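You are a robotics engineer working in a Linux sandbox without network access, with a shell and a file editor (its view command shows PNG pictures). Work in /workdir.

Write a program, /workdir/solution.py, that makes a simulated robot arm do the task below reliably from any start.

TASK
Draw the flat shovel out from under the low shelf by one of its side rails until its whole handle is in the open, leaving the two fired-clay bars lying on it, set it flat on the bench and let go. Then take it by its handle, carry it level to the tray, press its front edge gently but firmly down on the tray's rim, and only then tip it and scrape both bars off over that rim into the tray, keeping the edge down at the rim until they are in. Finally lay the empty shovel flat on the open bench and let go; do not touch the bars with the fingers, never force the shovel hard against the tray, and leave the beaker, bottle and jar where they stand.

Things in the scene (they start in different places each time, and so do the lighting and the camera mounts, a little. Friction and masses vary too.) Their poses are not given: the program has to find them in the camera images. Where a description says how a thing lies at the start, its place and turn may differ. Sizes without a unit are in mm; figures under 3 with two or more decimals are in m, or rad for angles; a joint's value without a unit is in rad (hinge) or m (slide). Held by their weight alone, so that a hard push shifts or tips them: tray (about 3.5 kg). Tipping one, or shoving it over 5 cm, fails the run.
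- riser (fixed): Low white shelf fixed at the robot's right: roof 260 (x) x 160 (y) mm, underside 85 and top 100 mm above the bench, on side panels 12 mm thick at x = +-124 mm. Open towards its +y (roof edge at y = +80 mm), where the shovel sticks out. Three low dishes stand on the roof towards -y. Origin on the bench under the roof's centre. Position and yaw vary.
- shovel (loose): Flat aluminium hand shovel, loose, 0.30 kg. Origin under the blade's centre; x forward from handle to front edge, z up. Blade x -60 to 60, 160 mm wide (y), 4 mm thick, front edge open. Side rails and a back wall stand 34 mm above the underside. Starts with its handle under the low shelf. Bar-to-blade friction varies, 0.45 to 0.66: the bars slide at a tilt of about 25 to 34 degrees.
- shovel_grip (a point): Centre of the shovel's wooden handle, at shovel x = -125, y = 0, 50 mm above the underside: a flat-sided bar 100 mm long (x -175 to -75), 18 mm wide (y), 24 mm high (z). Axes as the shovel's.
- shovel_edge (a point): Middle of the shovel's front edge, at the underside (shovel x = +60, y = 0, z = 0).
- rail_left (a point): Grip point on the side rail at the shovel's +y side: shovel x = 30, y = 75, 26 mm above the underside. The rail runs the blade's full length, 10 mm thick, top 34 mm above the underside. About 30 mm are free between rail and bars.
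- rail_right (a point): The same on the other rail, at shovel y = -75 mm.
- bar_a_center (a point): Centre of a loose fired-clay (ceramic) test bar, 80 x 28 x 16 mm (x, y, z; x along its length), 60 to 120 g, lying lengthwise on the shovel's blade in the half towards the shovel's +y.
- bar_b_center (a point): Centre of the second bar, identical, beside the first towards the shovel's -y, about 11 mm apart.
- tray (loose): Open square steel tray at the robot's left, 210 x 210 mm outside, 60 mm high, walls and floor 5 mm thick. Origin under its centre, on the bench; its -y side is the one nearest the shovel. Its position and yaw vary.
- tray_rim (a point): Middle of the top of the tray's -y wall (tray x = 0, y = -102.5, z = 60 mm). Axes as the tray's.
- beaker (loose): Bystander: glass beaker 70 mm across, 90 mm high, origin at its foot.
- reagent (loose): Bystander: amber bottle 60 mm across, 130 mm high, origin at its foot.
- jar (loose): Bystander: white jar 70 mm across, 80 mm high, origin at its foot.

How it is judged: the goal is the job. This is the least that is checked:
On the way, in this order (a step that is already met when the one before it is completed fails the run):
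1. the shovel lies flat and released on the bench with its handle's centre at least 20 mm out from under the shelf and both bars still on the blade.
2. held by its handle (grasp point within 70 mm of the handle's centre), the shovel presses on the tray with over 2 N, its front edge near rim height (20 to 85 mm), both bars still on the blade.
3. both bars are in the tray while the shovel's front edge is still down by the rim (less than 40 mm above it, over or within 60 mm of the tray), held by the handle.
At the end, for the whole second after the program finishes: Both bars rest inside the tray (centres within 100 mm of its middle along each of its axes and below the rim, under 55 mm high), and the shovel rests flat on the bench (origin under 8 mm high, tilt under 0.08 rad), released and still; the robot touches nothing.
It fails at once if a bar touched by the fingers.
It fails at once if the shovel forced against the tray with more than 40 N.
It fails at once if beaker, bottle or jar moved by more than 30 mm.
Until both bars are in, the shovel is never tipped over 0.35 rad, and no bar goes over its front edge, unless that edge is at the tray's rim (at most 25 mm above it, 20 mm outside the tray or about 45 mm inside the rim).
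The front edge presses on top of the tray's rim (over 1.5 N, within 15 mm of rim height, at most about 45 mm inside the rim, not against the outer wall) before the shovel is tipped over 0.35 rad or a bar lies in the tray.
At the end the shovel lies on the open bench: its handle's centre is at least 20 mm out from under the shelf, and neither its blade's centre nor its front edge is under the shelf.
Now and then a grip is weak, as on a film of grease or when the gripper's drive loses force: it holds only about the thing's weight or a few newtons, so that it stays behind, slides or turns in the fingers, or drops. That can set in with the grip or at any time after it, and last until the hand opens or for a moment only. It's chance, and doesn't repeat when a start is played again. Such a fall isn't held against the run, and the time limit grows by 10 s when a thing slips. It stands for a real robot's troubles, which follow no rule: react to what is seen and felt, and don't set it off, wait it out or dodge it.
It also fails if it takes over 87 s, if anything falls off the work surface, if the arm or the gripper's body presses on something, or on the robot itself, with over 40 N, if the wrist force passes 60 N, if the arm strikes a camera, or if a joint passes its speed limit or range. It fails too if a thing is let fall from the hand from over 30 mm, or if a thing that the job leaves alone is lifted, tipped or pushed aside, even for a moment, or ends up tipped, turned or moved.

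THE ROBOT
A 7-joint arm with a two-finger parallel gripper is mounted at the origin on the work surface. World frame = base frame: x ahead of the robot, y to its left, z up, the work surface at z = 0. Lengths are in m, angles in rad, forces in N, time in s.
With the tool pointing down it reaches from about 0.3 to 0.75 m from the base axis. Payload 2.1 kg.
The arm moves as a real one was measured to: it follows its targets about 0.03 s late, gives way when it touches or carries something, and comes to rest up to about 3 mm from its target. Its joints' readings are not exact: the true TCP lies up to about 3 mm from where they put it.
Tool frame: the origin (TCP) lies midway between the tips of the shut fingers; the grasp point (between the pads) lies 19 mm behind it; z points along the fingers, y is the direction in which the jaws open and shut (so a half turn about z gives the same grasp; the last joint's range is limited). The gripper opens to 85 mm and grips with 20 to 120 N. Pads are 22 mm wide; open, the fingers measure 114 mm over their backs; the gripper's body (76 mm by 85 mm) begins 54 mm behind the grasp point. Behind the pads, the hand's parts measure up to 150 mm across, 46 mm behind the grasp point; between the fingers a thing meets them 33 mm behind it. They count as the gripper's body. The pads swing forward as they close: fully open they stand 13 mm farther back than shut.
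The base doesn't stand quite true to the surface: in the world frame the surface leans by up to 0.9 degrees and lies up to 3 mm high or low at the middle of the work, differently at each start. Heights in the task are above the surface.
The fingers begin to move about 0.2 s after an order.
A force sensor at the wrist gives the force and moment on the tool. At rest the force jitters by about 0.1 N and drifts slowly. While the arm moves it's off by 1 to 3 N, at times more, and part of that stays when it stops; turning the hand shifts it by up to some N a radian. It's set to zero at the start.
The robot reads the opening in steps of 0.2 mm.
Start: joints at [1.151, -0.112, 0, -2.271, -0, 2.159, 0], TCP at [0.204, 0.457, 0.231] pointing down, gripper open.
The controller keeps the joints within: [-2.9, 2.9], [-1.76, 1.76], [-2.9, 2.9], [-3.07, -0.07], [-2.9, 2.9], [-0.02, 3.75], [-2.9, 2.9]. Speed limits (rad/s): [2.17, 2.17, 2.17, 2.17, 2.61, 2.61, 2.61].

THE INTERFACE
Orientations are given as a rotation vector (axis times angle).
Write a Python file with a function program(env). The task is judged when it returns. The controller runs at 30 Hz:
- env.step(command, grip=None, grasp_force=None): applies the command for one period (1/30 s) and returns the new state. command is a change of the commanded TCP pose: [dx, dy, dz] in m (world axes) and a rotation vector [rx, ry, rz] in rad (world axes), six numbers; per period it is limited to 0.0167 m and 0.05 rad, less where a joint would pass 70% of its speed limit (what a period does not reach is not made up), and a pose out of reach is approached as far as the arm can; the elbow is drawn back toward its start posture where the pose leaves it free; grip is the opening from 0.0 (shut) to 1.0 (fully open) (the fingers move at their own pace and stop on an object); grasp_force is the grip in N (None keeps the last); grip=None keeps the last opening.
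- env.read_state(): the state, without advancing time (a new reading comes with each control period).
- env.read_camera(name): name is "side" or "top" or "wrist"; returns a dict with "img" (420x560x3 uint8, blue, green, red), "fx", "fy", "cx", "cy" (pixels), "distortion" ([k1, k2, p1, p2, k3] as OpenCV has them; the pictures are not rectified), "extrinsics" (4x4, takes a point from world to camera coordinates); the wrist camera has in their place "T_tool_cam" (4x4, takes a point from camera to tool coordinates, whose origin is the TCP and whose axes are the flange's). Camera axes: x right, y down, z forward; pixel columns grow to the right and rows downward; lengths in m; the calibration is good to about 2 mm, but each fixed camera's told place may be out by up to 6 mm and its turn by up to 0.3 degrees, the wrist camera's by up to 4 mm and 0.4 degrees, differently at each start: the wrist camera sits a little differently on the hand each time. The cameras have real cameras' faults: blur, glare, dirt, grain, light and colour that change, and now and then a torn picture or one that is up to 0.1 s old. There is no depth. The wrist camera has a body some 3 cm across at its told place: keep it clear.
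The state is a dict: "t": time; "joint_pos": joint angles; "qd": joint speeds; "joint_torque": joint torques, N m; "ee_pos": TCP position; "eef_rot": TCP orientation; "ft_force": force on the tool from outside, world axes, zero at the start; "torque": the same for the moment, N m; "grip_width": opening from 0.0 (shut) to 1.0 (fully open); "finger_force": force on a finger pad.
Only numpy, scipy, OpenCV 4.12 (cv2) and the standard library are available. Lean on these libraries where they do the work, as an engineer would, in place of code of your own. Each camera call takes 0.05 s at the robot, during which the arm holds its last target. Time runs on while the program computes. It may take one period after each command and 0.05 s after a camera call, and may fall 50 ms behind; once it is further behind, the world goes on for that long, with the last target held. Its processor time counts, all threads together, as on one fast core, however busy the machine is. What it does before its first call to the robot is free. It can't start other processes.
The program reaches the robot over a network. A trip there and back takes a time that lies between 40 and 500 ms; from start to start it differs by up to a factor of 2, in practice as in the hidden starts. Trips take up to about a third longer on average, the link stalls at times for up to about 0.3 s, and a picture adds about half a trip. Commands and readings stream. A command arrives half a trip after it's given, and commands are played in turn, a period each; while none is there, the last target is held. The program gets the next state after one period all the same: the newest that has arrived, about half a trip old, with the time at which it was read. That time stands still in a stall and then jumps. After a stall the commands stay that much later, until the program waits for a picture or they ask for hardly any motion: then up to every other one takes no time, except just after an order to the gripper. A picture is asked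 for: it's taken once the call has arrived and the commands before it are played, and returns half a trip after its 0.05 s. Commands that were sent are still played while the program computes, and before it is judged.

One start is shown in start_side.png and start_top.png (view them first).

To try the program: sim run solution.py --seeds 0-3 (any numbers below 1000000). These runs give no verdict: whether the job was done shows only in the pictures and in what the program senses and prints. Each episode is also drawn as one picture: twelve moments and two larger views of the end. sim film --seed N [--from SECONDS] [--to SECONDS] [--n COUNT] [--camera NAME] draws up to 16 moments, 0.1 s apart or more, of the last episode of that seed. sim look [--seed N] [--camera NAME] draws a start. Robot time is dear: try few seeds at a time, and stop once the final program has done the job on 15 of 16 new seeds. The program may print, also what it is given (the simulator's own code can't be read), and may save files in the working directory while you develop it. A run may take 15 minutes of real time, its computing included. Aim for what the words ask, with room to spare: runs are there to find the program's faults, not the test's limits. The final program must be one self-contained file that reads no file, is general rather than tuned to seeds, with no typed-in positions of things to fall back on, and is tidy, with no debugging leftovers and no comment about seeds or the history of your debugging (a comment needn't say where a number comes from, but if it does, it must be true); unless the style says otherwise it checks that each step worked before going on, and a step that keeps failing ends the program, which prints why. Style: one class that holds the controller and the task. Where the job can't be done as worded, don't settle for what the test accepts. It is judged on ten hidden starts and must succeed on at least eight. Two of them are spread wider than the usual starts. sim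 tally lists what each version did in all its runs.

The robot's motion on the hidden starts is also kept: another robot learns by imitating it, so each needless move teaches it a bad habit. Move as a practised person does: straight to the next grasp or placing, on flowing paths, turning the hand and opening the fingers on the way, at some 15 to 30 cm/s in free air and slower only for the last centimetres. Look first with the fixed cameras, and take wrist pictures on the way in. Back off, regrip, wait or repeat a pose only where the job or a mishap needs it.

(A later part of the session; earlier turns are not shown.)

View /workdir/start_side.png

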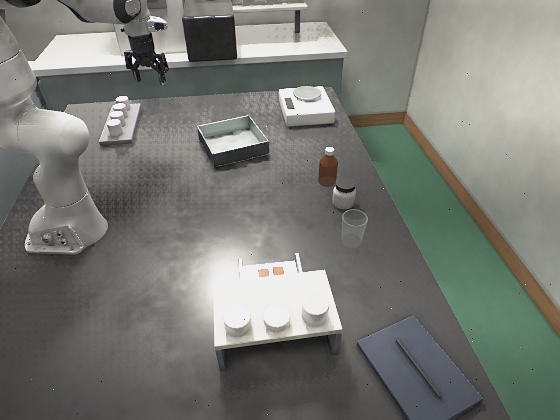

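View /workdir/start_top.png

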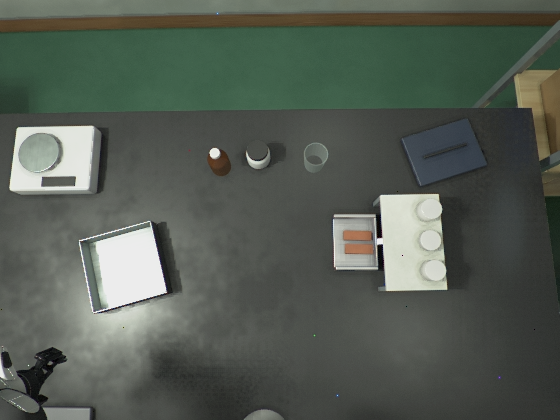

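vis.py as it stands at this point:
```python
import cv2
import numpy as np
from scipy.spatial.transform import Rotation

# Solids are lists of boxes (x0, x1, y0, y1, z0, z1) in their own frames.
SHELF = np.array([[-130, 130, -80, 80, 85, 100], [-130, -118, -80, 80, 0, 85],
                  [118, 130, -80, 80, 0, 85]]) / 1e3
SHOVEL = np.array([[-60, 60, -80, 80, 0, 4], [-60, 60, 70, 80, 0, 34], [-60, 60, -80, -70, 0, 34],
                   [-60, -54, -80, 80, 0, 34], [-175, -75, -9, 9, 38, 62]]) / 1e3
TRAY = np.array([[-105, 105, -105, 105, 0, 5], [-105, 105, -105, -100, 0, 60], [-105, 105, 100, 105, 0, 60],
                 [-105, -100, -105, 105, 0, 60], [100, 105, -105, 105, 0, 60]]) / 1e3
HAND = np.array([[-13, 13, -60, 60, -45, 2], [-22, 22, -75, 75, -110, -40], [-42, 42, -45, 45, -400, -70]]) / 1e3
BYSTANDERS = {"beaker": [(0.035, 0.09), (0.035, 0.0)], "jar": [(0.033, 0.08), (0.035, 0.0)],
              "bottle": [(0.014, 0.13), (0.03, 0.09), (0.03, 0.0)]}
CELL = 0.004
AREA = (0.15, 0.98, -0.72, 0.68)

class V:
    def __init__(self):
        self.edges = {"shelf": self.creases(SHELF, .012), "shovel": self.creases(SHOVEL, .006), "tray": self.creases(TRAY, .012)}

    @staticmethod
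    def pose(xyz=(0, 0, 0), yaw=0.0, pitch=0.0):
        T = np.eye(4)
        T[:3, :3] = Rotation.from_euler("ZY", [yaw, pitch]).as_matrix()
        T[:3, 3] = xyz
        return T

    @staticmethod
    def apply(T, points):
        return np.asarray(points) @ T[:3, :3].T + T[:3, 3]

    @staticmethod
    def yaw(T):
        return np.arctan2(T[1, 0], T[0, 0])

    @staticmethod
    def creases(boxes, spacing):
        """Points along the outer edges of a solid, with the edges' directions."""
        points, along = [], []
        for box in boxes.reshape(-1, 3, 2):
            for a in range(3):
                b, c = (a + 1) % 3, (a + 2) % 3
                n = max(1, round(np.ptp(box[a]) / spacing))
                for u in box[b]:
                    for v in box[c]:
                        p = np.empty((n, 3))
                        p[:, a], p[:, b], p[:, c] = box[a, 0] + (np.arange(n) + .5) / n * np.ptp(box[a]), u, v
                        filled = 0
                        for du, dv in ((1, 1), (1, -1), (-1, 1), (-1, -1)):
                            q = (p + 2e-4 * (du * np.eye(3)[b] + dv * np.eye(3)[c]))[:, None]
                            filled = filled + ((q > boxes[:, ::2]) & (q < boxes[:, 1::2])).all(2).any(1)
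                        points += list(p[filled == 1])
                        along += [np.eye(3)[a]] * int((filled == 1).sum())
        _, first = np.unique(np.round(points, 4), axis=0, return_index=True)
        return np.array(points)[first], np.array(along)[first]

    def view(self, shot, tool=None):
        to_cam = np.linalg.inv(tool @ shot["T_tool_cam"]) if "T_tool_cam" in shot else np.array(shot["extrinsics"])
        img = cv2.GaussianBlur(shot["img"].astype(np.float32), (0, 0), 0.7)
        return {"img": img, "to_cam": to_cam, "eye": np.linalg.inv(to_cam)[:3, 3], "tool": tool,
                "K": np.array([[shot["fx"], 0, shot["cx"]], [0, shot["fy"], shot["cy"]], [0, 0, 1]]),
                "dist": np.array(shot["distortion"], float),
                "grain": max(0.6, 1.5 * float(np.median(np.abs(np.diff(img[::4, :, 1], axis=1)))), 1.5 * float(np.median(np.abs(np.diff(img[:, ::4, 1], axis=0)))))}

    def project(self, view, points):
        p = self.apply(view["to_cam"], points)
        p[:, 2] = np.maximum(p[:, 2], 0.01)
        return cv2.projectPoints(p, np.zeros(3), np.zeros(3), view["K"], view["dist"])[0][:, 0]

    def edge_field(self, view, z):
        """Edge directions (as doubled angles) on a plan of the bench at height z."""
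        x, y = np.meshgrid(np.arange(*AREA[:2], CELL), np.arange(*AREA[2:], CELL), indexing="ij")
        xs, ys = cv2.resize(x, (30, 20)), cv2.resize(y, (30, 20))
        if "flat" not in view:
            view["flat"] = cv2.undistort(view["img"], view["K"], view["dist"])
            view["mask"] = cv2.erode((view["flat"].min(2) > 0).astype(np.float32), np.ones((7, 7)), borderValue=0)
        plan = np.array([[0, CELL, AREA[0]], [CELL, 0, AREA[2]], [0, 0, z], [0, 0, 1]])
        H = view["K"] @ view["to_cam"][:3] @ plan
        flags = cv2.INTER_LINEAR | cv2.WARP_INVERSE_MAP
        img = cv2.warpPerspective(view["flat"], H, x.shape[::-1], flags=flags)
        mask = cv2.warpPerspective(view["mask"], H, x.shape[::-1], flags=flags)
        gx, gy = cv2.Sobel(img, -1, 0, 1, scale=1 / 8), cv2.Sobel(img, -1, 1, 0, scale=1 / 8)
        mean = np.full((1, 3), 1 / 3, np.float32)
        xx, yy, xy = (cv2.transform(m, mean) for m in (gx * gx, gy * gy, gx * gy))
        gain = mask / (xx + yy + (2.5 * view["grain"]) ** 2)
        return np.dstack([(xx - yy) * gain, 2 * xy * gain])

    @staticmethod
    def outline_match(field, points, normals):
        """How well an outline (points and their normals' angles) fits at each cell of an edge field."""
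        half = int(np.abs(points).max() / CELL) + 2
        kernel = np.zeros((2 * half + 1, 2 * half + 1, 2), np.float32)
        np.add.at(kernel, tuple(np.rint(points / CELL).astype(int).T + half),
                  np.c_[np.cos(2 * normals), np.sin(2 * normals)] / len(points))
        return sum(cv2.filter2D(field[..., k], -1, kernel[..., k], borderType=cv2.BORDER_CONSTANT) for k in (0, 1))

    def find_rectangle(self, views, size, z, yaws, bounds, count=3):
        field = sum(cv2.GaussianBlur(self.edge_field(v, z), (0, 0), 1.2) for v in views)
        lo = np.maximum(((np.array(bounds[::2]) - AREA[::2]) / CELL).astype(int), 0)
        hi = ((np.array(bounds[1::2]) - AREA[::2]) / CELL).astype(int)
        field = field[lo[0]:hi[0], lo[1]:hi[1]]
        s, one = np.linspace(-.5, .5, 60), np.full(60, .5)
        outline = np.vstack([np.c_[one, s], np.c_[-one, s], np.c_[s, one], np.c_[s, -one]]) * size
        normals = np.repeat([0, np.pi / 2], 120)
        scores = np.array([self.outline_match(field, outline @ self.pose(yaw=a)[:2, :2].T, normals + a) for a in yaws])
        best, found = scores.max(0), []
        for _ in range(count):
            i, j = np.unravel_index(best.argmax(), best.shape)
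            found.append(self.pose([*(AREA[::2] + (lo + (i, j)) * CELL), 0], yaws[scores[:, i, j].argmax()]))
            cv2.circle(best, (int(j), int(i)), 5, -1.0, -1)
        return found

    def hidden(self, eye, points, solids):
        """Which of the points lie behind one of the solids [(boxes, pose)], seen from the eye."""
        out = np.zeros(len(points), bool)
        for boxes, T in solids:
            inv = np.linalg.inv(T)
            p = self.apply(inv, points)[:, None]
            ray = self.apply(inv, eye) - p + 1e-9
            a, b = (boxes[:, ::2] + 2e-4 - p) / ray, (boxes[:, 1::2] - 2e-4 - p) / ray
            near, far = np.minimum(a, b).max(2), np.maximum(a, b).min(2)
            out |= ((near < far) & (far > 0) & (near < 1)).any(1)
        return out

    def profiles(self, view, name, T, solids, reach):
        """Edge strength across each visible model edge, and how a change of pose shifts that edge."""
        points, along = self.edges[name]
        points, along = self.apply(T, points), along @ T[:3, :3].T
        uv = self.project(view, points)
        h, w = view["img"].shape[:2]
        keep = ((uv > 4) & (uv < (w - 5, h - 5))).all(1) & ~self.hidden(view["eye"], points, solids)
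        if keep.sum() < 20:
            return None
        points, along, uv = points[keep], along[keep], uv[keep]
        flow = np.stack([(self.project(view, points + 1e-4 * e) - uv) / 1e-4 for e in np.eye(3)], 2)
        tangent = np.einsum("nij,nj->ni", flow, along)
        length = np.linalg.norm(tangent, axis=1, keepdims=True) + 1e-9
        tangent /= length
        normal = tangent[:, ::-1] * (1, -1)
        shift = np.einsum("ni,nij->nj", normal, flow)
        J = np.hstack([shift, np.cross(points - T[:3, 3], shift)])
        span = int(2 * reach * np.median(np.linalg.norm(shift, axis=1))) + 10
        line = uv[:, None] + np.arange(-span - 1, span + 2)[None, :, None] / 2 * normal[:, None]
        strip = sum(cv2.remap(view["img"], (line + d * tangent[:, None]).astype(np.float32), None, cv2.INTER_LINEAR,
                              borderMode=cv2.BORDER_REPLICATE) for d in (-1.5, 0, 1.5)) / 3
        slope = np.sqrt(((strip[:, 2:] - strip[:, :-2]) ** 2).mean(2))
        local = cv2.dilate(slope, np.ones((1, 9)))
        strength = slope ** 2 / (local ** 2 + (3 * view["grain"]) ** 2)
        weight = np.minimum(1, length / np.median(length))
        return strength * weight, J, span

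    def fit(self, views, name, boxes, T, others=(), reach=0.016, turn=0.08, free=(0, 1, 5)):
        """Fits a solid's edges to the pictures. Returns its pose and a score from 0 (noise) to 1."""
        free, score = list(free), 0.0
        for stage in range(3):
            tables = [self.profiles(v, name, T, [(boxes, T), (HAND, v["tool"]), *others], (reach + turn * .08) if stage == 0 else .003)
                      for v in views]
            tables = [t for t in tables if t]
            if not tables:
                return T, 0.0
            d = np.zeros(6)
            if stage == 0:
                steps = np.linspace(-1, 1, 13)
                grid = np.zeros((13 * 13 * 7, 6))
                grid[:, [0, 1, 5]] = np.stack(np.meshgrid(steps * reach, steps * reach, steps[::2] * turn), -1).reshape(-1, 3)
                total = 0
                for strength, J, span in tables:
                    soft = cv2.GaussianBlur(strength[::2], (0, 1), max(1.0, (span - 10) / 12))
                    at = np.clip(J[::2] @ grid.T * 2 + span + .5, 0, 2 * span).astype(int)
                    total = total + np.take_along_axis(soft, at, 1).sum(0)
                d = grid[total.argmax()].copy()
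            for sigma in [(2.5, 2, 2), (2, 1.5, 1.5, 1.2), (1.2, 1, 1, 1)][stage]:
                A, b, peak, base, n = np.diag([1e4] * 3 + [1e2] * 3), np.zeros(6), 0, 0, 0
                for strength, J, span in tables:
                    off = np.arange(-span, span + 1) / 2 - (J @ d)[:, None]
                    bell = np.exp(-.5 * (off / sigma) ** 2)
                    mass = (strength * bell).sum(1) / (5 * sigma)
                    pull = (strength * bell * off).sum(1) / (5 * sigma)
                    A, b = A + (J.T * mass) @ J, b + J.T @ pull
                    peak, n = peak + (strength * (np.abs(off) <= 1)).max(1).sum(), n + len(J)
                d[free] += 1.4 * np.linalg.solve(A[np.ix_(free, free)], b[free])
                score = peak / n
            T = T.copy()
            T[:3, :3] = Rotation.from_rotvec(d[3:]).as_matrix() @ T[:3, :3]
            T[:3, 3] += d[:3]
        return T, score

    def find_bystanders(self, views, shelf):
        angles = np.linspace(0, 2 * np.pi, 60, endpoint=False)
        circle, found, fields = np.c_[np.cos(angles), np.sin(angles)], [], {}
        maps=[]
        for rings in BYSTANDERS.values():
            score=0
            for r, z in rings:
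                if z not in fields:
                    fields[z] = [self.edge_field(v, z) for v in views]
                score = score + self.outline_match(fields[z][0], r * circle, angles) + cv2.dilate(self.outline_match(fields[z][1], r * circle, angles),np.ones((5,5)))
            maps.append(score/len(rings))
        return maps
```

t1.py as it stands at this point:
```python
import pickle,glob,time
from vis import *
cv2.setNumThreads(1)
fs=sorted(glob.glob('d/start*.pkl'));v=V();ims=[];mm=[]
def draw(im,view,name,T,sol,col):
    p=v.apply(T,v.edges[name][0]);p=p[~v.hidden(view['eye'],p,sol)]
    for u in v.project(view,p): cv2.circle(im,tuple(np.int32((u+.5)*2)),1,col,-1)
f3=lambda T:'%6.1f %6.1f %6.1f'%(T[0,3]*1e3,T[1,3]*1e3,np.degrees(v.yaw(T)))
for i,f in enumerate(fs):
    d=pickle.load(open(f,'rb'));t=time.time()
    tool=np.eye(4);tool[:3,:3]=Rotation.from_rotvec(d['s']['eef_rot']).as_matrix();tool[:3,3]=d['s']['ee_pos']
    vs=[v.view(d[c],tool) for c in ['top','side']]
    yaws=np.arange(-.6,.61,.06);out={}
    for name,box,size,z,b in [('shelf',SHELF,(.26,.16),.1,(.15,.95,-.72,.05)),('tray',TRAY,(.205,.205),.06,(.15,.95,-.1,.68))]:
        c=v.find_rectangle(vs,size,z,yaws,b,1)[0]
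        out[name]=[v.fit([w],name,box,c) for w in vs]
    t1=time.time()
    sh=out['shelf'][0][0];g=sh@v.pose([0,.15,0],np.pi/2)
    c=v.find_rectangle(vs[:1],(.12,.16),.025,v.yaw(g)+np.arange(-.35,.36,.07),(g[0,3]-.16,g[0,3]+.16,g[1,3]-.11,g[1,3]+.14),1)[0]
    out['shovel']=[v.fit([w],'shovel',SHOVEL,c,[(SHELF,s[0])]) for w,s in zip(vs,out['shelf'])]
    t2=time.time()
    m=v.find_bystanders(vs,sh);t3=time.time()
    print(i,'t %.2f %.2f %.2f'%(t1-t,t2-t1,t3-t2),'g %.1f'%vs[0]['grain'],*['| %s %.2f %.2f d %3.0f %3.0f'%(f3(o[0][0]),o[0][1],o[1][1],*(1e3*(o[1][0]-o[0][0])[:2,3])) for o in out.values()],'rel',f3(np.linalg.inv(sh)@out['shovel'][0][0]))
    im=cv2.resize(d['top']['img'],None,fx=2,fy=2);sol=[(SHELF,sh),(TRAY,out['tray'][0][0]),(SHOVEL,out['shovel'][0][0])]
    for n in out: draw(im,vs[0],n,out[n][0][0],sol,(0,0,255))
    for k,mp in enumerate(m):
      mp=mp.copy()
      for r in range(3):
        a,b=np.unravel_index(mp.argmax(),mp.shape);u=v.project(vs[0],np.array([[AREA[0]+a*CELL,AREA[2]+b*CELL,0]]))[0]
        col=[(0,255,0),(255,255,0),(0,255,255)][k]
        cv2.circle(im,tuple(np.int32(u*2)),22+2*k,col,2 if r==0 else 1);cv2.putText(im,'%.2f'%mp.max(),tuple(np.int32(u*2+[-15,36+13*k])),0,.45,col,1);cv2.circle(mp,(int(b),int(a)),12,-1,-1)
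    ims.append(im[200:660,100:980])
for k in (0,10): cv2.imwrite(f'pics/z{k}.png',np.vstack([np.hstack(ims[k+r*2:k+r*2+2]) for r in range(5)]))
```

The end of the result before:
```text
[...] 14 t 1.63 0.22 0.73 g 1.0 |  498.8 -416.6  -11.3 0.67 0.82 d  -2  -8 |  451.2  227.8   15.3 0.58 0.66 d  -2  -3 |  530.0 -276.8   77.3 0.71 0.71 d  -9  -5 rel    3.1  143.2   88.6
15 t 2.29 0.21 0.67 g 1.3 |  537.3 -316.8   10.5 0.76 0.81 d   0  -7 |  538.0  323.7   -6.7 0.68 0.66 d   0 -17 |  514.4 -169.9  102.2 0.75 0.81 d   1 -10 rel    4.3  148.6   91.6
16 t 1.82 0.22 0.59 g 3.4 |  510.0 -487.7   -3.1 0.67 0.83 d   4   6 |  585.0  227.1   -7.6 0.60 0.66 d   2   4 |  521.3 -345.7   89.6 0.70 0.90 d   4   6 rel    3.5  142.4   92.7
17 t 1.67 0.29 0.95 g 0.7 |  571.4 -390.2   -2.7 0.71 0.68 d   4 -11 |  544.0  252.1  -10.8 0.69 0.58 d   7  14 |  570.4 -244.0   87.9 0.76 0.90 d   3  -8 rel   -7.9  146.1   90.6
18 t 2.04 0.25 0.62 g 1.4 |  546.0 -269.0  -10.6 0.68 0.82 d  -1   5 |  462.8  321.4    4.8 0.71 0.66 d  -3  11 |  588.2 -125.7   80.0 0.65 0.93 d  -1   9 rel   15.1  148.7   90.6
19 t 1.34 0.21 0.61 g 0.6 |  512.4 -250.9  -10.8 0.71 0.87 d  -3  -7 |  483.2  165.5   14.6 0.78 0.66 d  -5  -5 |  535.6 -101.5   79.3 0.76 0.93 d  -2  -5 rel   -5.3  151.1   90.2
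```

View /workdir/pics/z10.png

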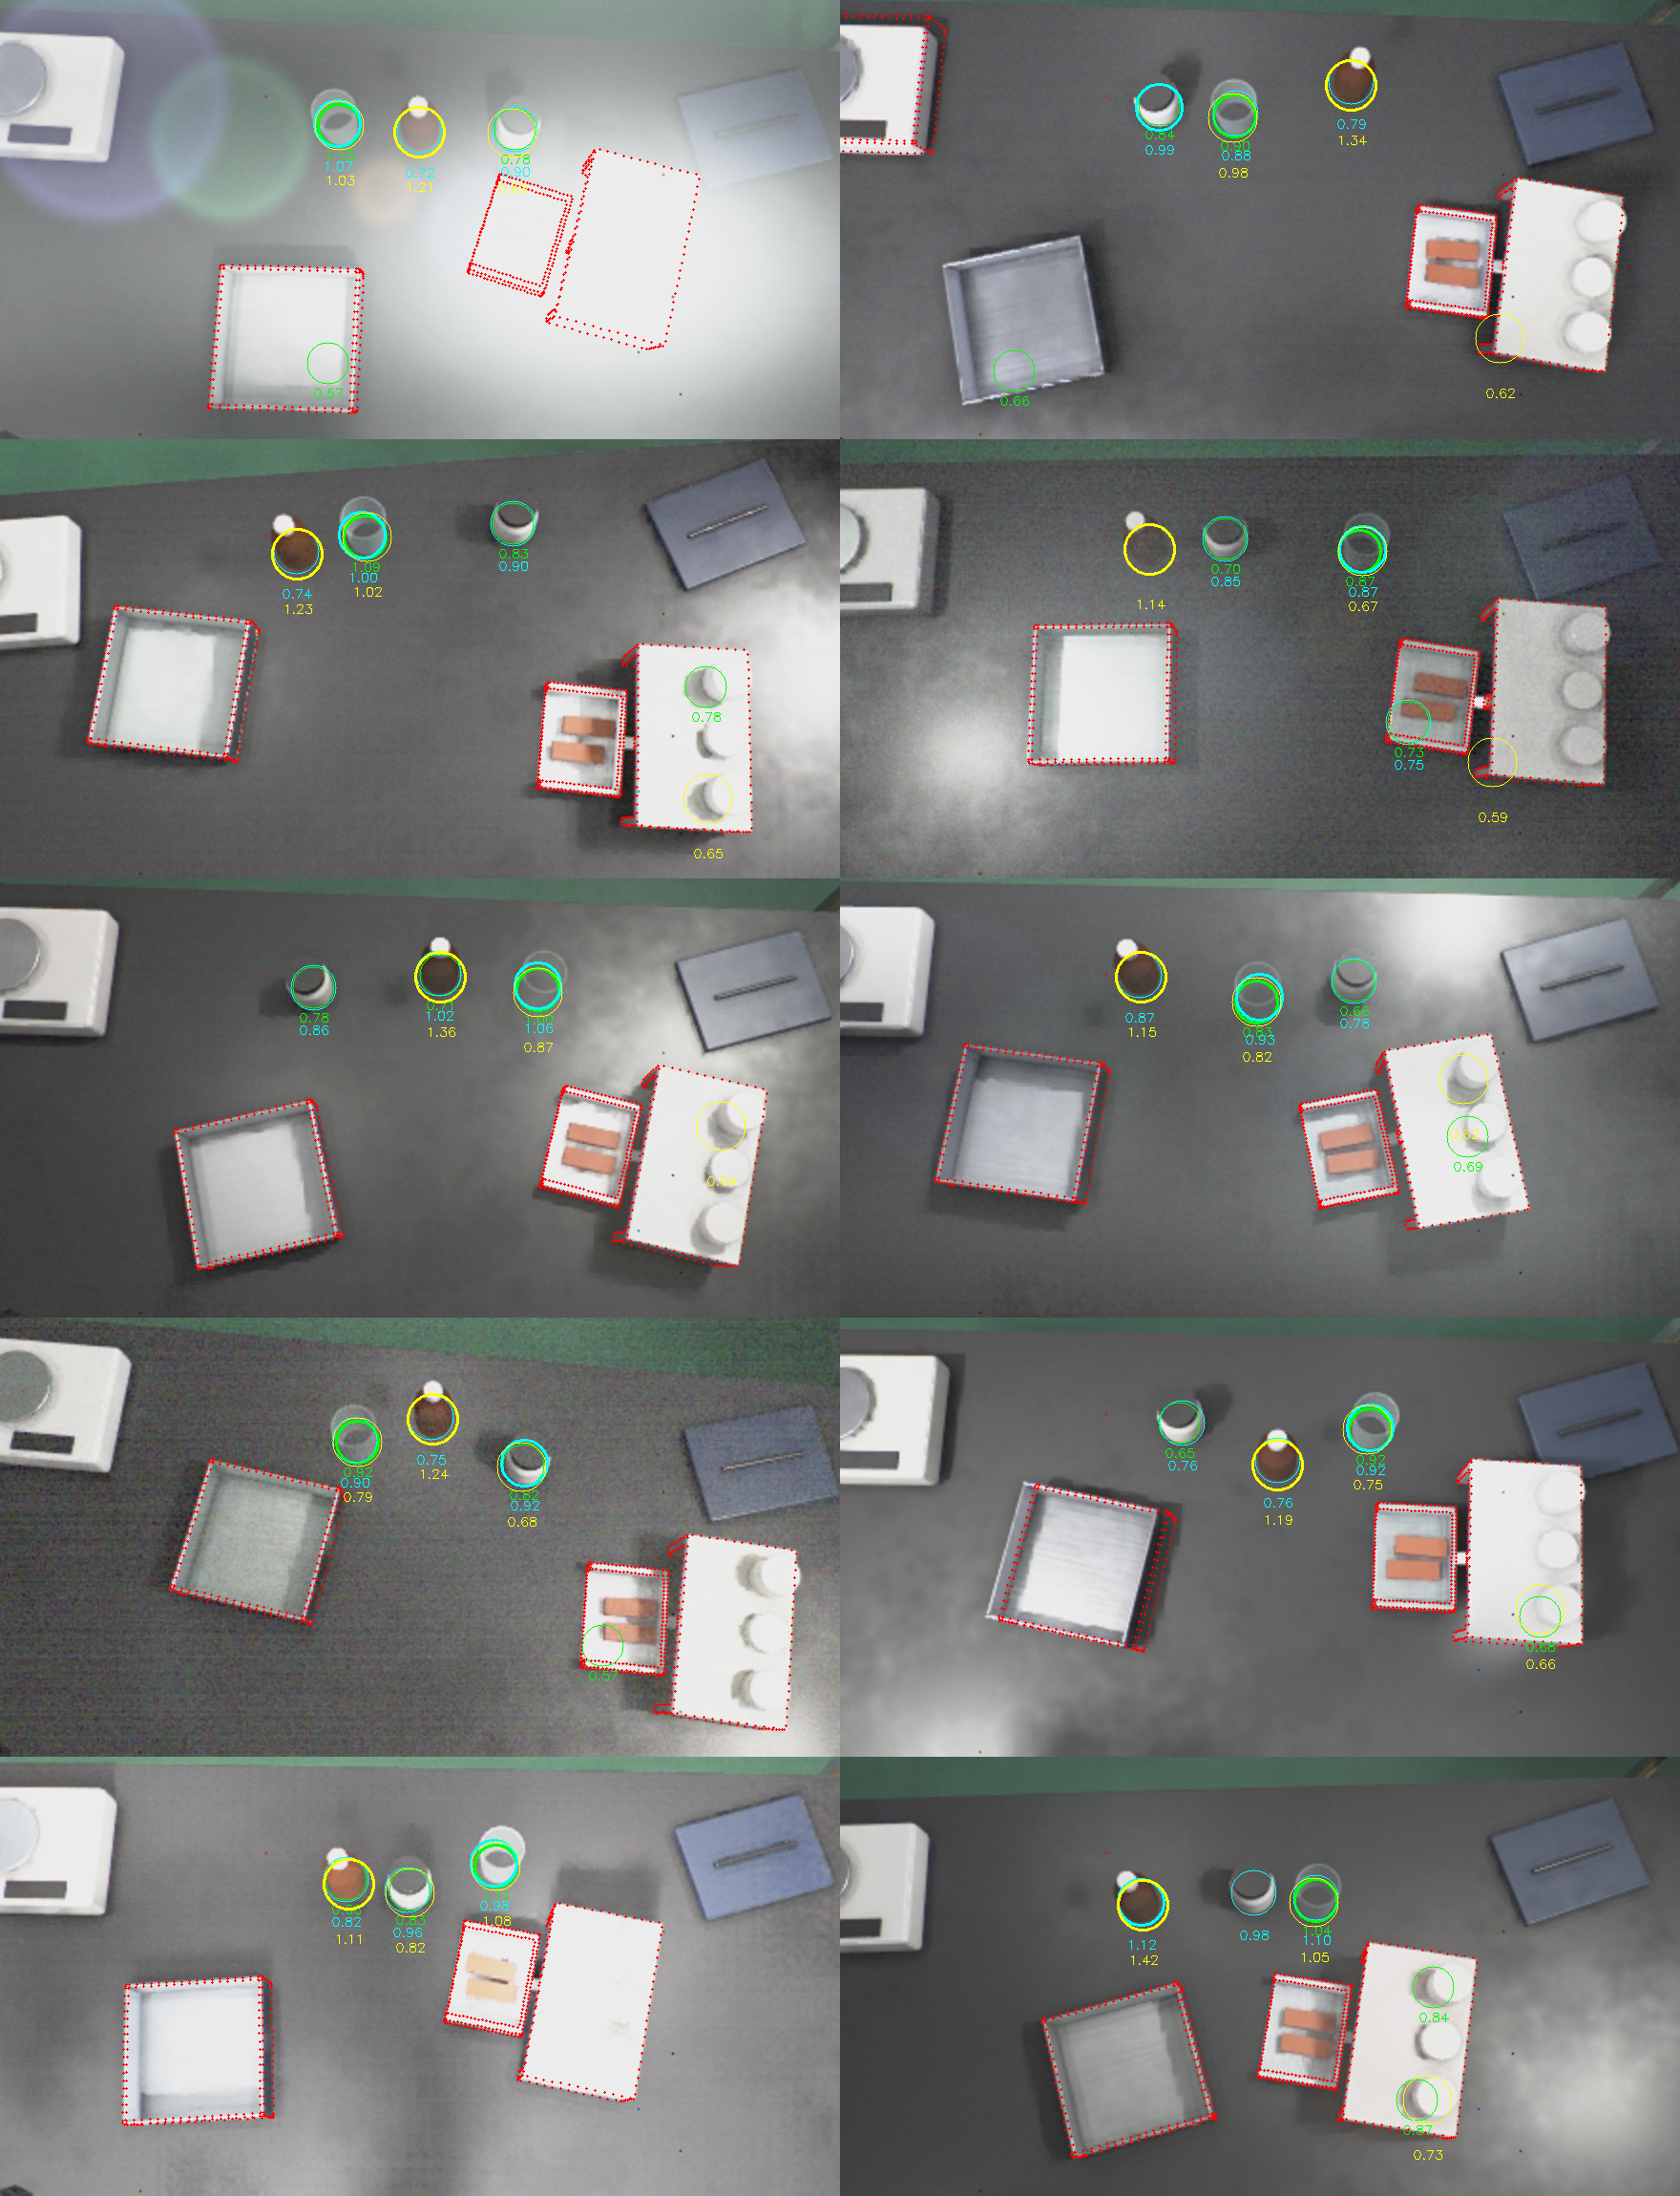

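```bash
cd /workdir; python3 - <<'E'
s=open('vis.py').read()
a=s.index('    def view(');b=s.index('    def hidden(')
s=s[:a]+'''    def view(self, shot, tool):
        """A picture with its geometry; tool is the hand's pose when it was taken."""
        to_cam = np.linalg.inv(tool @ shot["T_tool_cam"]) if "T_tool_cam" in shot else np.array(shot["extrinsics"])
        K = np.array([[shot["fx"], 0, shot["cx"]], [0, shot["fy"], shot["cy"]], [0, 0, 1]])
        grey = cv2.GaussianBlur(cv2.cvtColor(shot["img"], cv2.COLOR_BGR2GRAY).astype(np.float32), (0, 0), 0.7)
        grain = max(0.4, *(np.median(np.abs(np.diff(g, axis=1))) for g in (grey[::8], grey.T[::8])))
        return {"colour": shot["img"], "img": grey, "grain": 1.5 * float(grain), "tool": tool, "to_cam": to_cam,
                "eye": np.linalg.inv(to_cam)[:3, 3], "K": K, "dist": np.array(shot["distortion"], float)}

    @staticmethod
    def thin_lines(view):
        """The view with only its thin bright lines left, such as the tray's rim."""
        return {**view, "img": cv2.morphologyEx(view["img"], cv2.MORPH_TOPHAT, np.ones((5, 5)))}

    def project(self, view, points):
        p = self.apply(view["to_cam"], points)
        p[:, 2] = np.maximum(p[:, 2], 0.01)
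        return cv2.projectPoints(p, np.zeros(3), np.zeros(3), view["K"], view["dist"])[0][:, 0]

    def edge_field(self, view, z, area):
        """Edge directions (as doubled angles) on a plan of the area (x0, x1, y0, y1) at height z."""
        x0, x1, y0, y1 = area
        plan = np.array([[0, CELL, x0], [CELL, 0, y0], [0, 0, z], [0, 0, 1]])
        size = round((y1 - y0) / CELL), round((x1 - x0) / CELL)
        maps = cv2.initUndistortRectifyMap(view["K"], view["dist"], np.linalg.inv(view["to_cam"][:3] @ plan),
                                           np.eye(3), size, cv2.CV_32FC1)
        img = cv2.remap(view["img"], *maps, cv2.INTER_LINEAR, borderMode=cv2.BORDER_REPLICATE)
        gx, gy = cv2.Sobel(img, -1, 0, 1, scale=1 / 8), cv2.Sobel(img, -1, 1, 0, scale=1 / 8)
        gain = 1 / (gx * gx + gy * gy + (2.5 * view["grain"]) ** 2)
        return np.dstack([(gx * gx - gy * gy) * gain, 2 * gx * gy * gain])

    @staticmethod
    def correlate(plan, points, weights):
        """The weighted mean of a plan over an outline's points, with the outline centred on each cell."""
        half = int(np.abs(points).max() / CELL) + 2
        kernel = np.zeros((2 * half + 1, 2 * half + 1), np.float32)
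        np.add.at(kernel, tuple(np.rint(points / CELL).astype(int).T + half), weights / len(points))
        return cv2.filter2D(plan, -1, kernel, borderType=cv2.BORDER_CONSTANT)

    def find_rectangle(self, views, size, z, yaws, area):
        """The rough pose on the bench of a thing whose outline at height z is a rectangle."""
        field = cv2.GaussianBlur(sum(self.edge_field(v, z, area) for v in views), (0, 0), 1.0)
        s, half = np.linspace(-.5, .5, 60), np.full(60, .5)
        outline = np.vstack([np.c_[half, s], np.c_[-half, s], np.c_[s, half], np.c_[s, -half]]) * size
        scores = np.array([self.correlate(field @ np.float32([np.cos(2 * a), np.sin(2 * a)]),
                                          outline @ self.pose(yaw=a)[:2, :2].T, np.repeat([1, -1], 120))
                           for a in yaws])
        k, i, j = np.unravel_index(scores.argmax(), scores.shape)
        return self.pose([area[0] + i * CELL, area[2] + j * CELL, 0], yaws[k])

'''+s[b:]
s=s.replace("slope = np.sqrt(((strip[:, 2:] - strip[:, :-2]) ** 2).mean(2))","slope = np.abs(strip[:, 2:] - strip[:, :-2])")
s=s.replace('CELL = 0.004','CELL = 0.005').replace('AREA = (0.15, 0.98, -0.72, 0.68)','AREA = (0.15, 0.95, -0.72, 0.68)')
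s=s[:s.index('    def find_bystanders')]+'''    def find_bystanders(self, views, taken):
        """Where the three round vessels stand, away from the solids in taken."""
        angles = np.linspace(0, 2 * np.pi, 60, endpoint=False)
        circle = np.c_[np.cos(angles), np.sin(angles)]
        score = 0
        for view, slack in zip(views, (1, 3)):
            for z in (0, 0.085):
                field = self.edge_field(view, z, AREA)
                match = sum(self.correlate(field[..., k], 0.033 * circle, f(2 * angles))
                            for k, f in enumerate((np.cos, np.sin)))
                score = score + cv2.dilate(match, np.ones((slack, slack)))
        for boxes, T in taken:
            corners = self.apply(T, [[x, y, 0] for b in boxes for x in b[:2] for y in b[2:4]])
            hull = cv2.convexHull(np.int32((corners[:, :2] - AREA[::2])[:, ::-1] / CELL))
            cv2.fillConvexPoly(score, hull, 0)
            cv2.polylines(score, [hull], True, 0, int(0.05 / CELL))
        found = []
        for _ in range(4):
            i, j = np.unravel_index(score.argmax(), score.shape)
            found.append((AREA[0] + i * CELL, AREA[2] + j * CELL, score.max()))
            cv2.circle(score, (int(j), int(i)), int(0.055 / CELL), 0, -1)
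        return np.array(found)
'''
open('vis.py','w').write(s)
s=open('t1.py').read()
s=s.replace("c=v.find_rectangle(vs,size,z,yaws,b,1)[0]\n        out[name]=[v.fit([w],name,box,c) for w in vs]","ws=[v.thin_lines(w) for w in vs] if name=='tray' else vs\n        c=v.find_rectangle(ws,size,z,yaws,b)\n        out[name]=[v.fit([w],name,box,c) for w in ws]")
s=s.replace(",1)[0]\n    out['shovel']",")\n    out['shovel']").replace('.61,.06','.61,.08').replace('(.15,.95,-.72,.05)','(.15,.85,-.72,.0)').replace('(.15,.95,-.1,.68)','(.15,.85,-.05,.62)')
s=s.replace("m=v.find_bystanders(vs,sh)","m=v.find_bystanders(vs,[(SHELF,sh),(TRAY,out['tray'][0][0]),(SHOVEL,out['shovel'][0][0])])")
a=s.index("    for k,mp in");b=s.index("    ims.append")
s=s[:a]+"""    for x,y,q in m:
        u=v.project(vs[0],np.array([[x,y,0]]))[0];cv2.circle(im,tuple(np.int32(u*2)),24,(0,255,0),1);cv2.putText(im,'%.2f'%q,tuple(np.int32(u*2+[-15,40])),0,.5,(0,255,255),1)
    print('   ',np.round(m,2).tolist())
"""+s[b:]
s=s.replace("draw(im,vs[0]","draw(im,vs[0]").replace("time.time()","time.process_time()")
s=s.replace("v=V();","v=V();p,a=v.edges['tray'];k=p[:,2]>.059;v.edges['tray']=p[k],a[k];")
open('t1.py','w').write(s)
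E
export OMP_NUM_THREADS=1 OPENBLAS_NUM_THREADS=1; python3 t1.py
```

View /workdir/pics/z0.png

```text
0 t 0.46 0.10 0.18 g 0.8 |  518.4 -432.8   13.2 0.79 0.82 d   6 -14 |  529.2  276.2   -8.5 0.64 0.67 d   7 -18 |  479.6 -291.8  102.1 0.70 0.90 d   4 -13 rel   -5.4  146.1   88.8
    [[0.8, -0.05, 2.42], [0.82, -0.17, 1.64], [0.8, 0.12, 1.34], [0.86, 0.03, 1.33]]
1 t 0.53 0.12 0.19 g 0.7 |  549.8 -295.2  -12.4 0.70 0.83 d  -6  -3 |  531.7  276.2   -3.0 0.66 0.65 d  -8   6 |  592.6 -147.5   79.3 0.75 0.95 d  -7   1 rel   10.2  153.5   91.6
    [[0.8, -0.18, 2.56], [0.84, 0.14, 1.7], [0.74, -0.01, 1.55], [0.71, 0.66, 0.99]]
2 t 0.55 0.10 0.21 g 2.8 |  480.9 -382.3  -10.3 0.72 0.80 d  -1  -1 |  670.6  254.7  -11.0 0.53 0.59 d  -3   7 |  511.1 -233.7   76.0 0.70 0.81 d  -2   1 rel    3.2  151.7   86.3
    [[0.81, -0.05, 1.74], [0.8, -0.16, 1.66], [0.81, 0.1, 1.31], [0.85, 0.51, 1.1]]
3 t 0.54 0.12 0.21 g 1.1 |  516.0 -317.9    2.9 0.78 0.79 d   1  -3 |  535.8  350.5   -6.9 0.66 0.73 d   1 -10 |  496.7 -172.4   90.2 0.74 0.97 d   2  -5 rel  -12.0  146.3   87.3
    [[0.76, 0.16, 2.17], [0.8, -0.16, 1.87], [0.79, -0.02, 1.69], [0.76, -0.22, 1.5]]
4 t 0.41 0.08 0.15 g 0.7 |  506.9 -389.9   -5.2 0.75 0.71 d   1  -7 |  490.8  253.9  -15.5 0.72 0.53 d  -2  10 |  507.3 -243.9   80.8 0.74 0.84 d  -0  -1 rel  -12.9  145.4   86.0
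    [[0.79, -0.17, 2.57], [0.74, 0.01, 2.11], [0.77, 0.19, 1.34], [0.24, 0.23, 1.26]]
5 t 0.42 0.10 0.16 g 0.7 |  586.7 -371.5  -10.7 0.77 0.72 d   3   1 |  566.5  215.0    3.3 0.73 0.23 d  -1   3 |  616.5 -228.5   76.8 0.73 0.83 d   3   1 rel    2.7  146.0   87.5
    [[0.81, -0.02, 2.19], [0.8, -0.14, 1.77], [0.8, 0.11, 1.28], [0.73, -0.26, 1.16]]
6 t 0.78 0.17 0.21 g 4.0 |  502.5 -432.2   -2.4 0.69 0.83 d   3   8 |  529.1  121.8   -2.2 0.44 0.52 d   7   9 |  522.7 -283.3   86.2 0.69 0.95 d   3  10 rel   14.1  149.6   88.6
    [[0.76, -0.05, 2.2], [0.8, -0.16, 1.66], [0.78, -0.23, 0.92], [0.41, -0.3, 0.86]]
7 t 0.48 0.08 0.16 g 0.7 |  515.3 -462.0   -6.6 0.71 0.81 d  -2  -1 |  495.3  216.8   17.2 0.66 0.69 d  -3   9 |  527.2 -310.3   86.1 0.72 0.93 d  -3   3 rel   -5.7  152.0   92.7
    [[0.78, 0.18, 2.1], [0.78, -0.21, 2.05], [0.78, -0.01, 1.48], [0.74, -0.08, 1.35]]
8 t 0.42 0.11 0.16 g 1.0 |  496.7 -286.7    8.4 0.76 0.80 d  -1  -3 |  363.6  366.3    4.8 0.74 0.74 d  -2  -9 |  485.6 -139.3   97.2 0.85 0.93 d  -2  -5 rel   10.6  147.5   88.7
    [[0.82, -0.22, 2.49], [0.78, 0.14, 1.81], [0.8, -0.05, 1.67], [0.71, 0.66, 1.14]]
9 t 0.39 0.35 0.18 g 4.5 |  483.5 -474.9    8.4 0.63 0.81 d  -9   1 |  514.4  336.4    7.9 0.19 0.74 d -14   2 |  467.4 -322.3  101.6 0.60 0.87 d -10   1 rel    6.5  153.3   93.1
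    [[0.84, -0.14, 1.95], [0.75, 0.0, 1.15], [0.78, 0.11, 1.12], [0.86, -0.03, 0.94]]
10 t 0.48 0.13 0.17 g 1.0 |  569.5 -324.0  -11.9 0.22 0.72 d   7   1 |  406.9  169.8    1.9 0.70 0.54 d   8  -2 |  591.0 -172.2   75.1 0.17 0.86 d   7   1 rel  -10.2  153.0   87.0
    [[0.76, 0.13, 2.46], [0.76, -0.16, 1.65], [0.76, -0.01, 1.34], [0.79, 0.26, 1.15]]
11 t 0.45 0.08 0.14 g 1.2 |  509.4 -480.7   -8.5 0.75 0.71 d  -0   6 |  424.8  307.8   13.6 0.64 0.61 d  -3  20 |  531.7 -340.4   83.7 0.72 0.91 d  -2   9 rel    1.4  142.0   92.2
    [[0.76, 0.01, 2.07], [0.78, 0.12, 1.72], [0.82, -0.18, 1.7], [0.78, 0.6, 1.04]]
12 t 0.38 0.15 0.17 g 1.3 |  452.0 -413.9   -8.1 0.74 0.77 d  -4   2 |  599.3  341.1  -10.9 0.68 0.61 d  -4  -3 |  468.0 -270.3   79.0 0.70 0.92 d  -5   1 rel   -4.6  144.5   87.1
    [[0.82, 0.04, 2.3], [0.82, -0.2, 1.74], [0.81, 0.15, 1.33], [0.34, -0.27, 1.14]]
13 t 0.50 0.12 0.19 g 2.5 |  543.7 -445.7   -5.5 0.69 0.80 d  -8  -2 |  550.9  217.5   -0.2 0.46 0.65 d  -8   2 |  545.9 -291.1   80.2 0.68 0.88 d  -9  -0 rel  -12.6  154.1   85.7
    [[0.78, -0.19, 1.95], [0.8, 0.03, 1.65], [0.8, 0.16, 1.35], [0.71, 0.66, 0.82]]
14 t 0.56 0.14 0.23 g 1.0 |  498.7 -416.6  -11.3 0.67 0.82 d  -2  -8 |  450.3  226.5   15.4 0.64 0.67 d  -0  -6 |  530.0 -276.8   77.3 0.71 0.68 d  -5  -6 rel    3.2  143.2   88.6
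    [[0.8, -0.03, 2.23], [0.79, -0.19, 2.16], [0.77, 0.18, 1.75], [0.83, -0.11, 1.04]]
15 t 0.52 0.13 0.21 g 1.2 |  537.3 -316.8   10.5 0.76 0.81 d   0  -7 |  538.3  324.0   -6.8 0.68 0.65 d   0 -17 |  514.4 -169.9  102.2 0.76 0.81 d   1 -10 rel    4.4  148.6   91.6
    [[0.76, -0.02, 1.97], [0.79, 0.17, 1.48], [0.8, -0.17, 1.33], [0.38, -0.37, 1.06]]
16 t 0.49 0.12 0.19 g 3.0 |  509.9 -487.7   -3.1 0.68 0.82 d   4   7 |  583.6  227.4   -7.7 0.64 0.71 d   4   1 |  521.3 -345.8   89.6 0.70 0.89 d   4   6 rel    3.5  142.4   92.7
    [[0.77, 0.11, 2.13], [0.76, -0.17, 1.9], [0.82, -0.02, 1.48], [0.41, -0.36, 1.15]]
17 t 0.74 0.11 0.22 g 0.7 |  571.4 -390.3   -2.7 0.71 0.70 d   4 -11 |  547.1  271.1  -11.2 0.69 0.55 d   3  -2 |  570.4 -244.0   87.9 0.76 0.91 d   3  -8 rel   -7.8  146.1   90.6
    [[0.78, -0.18, 2.05], [0.73, -0.03, 1.45], [0.78, 0.12, 1.42], [0.28, 0.26, 0.9]]
18 t 0.57 0.19 0.15 g 1.3 |  546.0 -269.1  -10.6 0.68 0.82 d  -1   5 |  461.7  320.4    4.7 0.58 0.60 d  -3  13 |  588.1 -125.7   80.0 0.66 0.93 d  -1   9 rel   15.1  148.7   90.6
    [[0.78, -0.13, 2.49], [0.74, 0.02, 1.68], [0.74, 0.11, 1.23], [0.72, -0.25, 1.11]]
19 t 0.41 0.08 0.14 g 0.6 |  512.4 -250.9  -10.8 0.71 0.87 d  -3  -7 |  481.4  163.2   15.0 0.78 0.69 d  -2  -4 |  535.6 -101.6   79.3 0.76 0.93 d  -2  -5 rel   -5.3  151.1   90.2
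    [[0.75, -0.12, 2.29], [0.75, 0.16, 2.2], [0.76, -0.03, 1.73], [0.42, -0.12, 1.16]]
```

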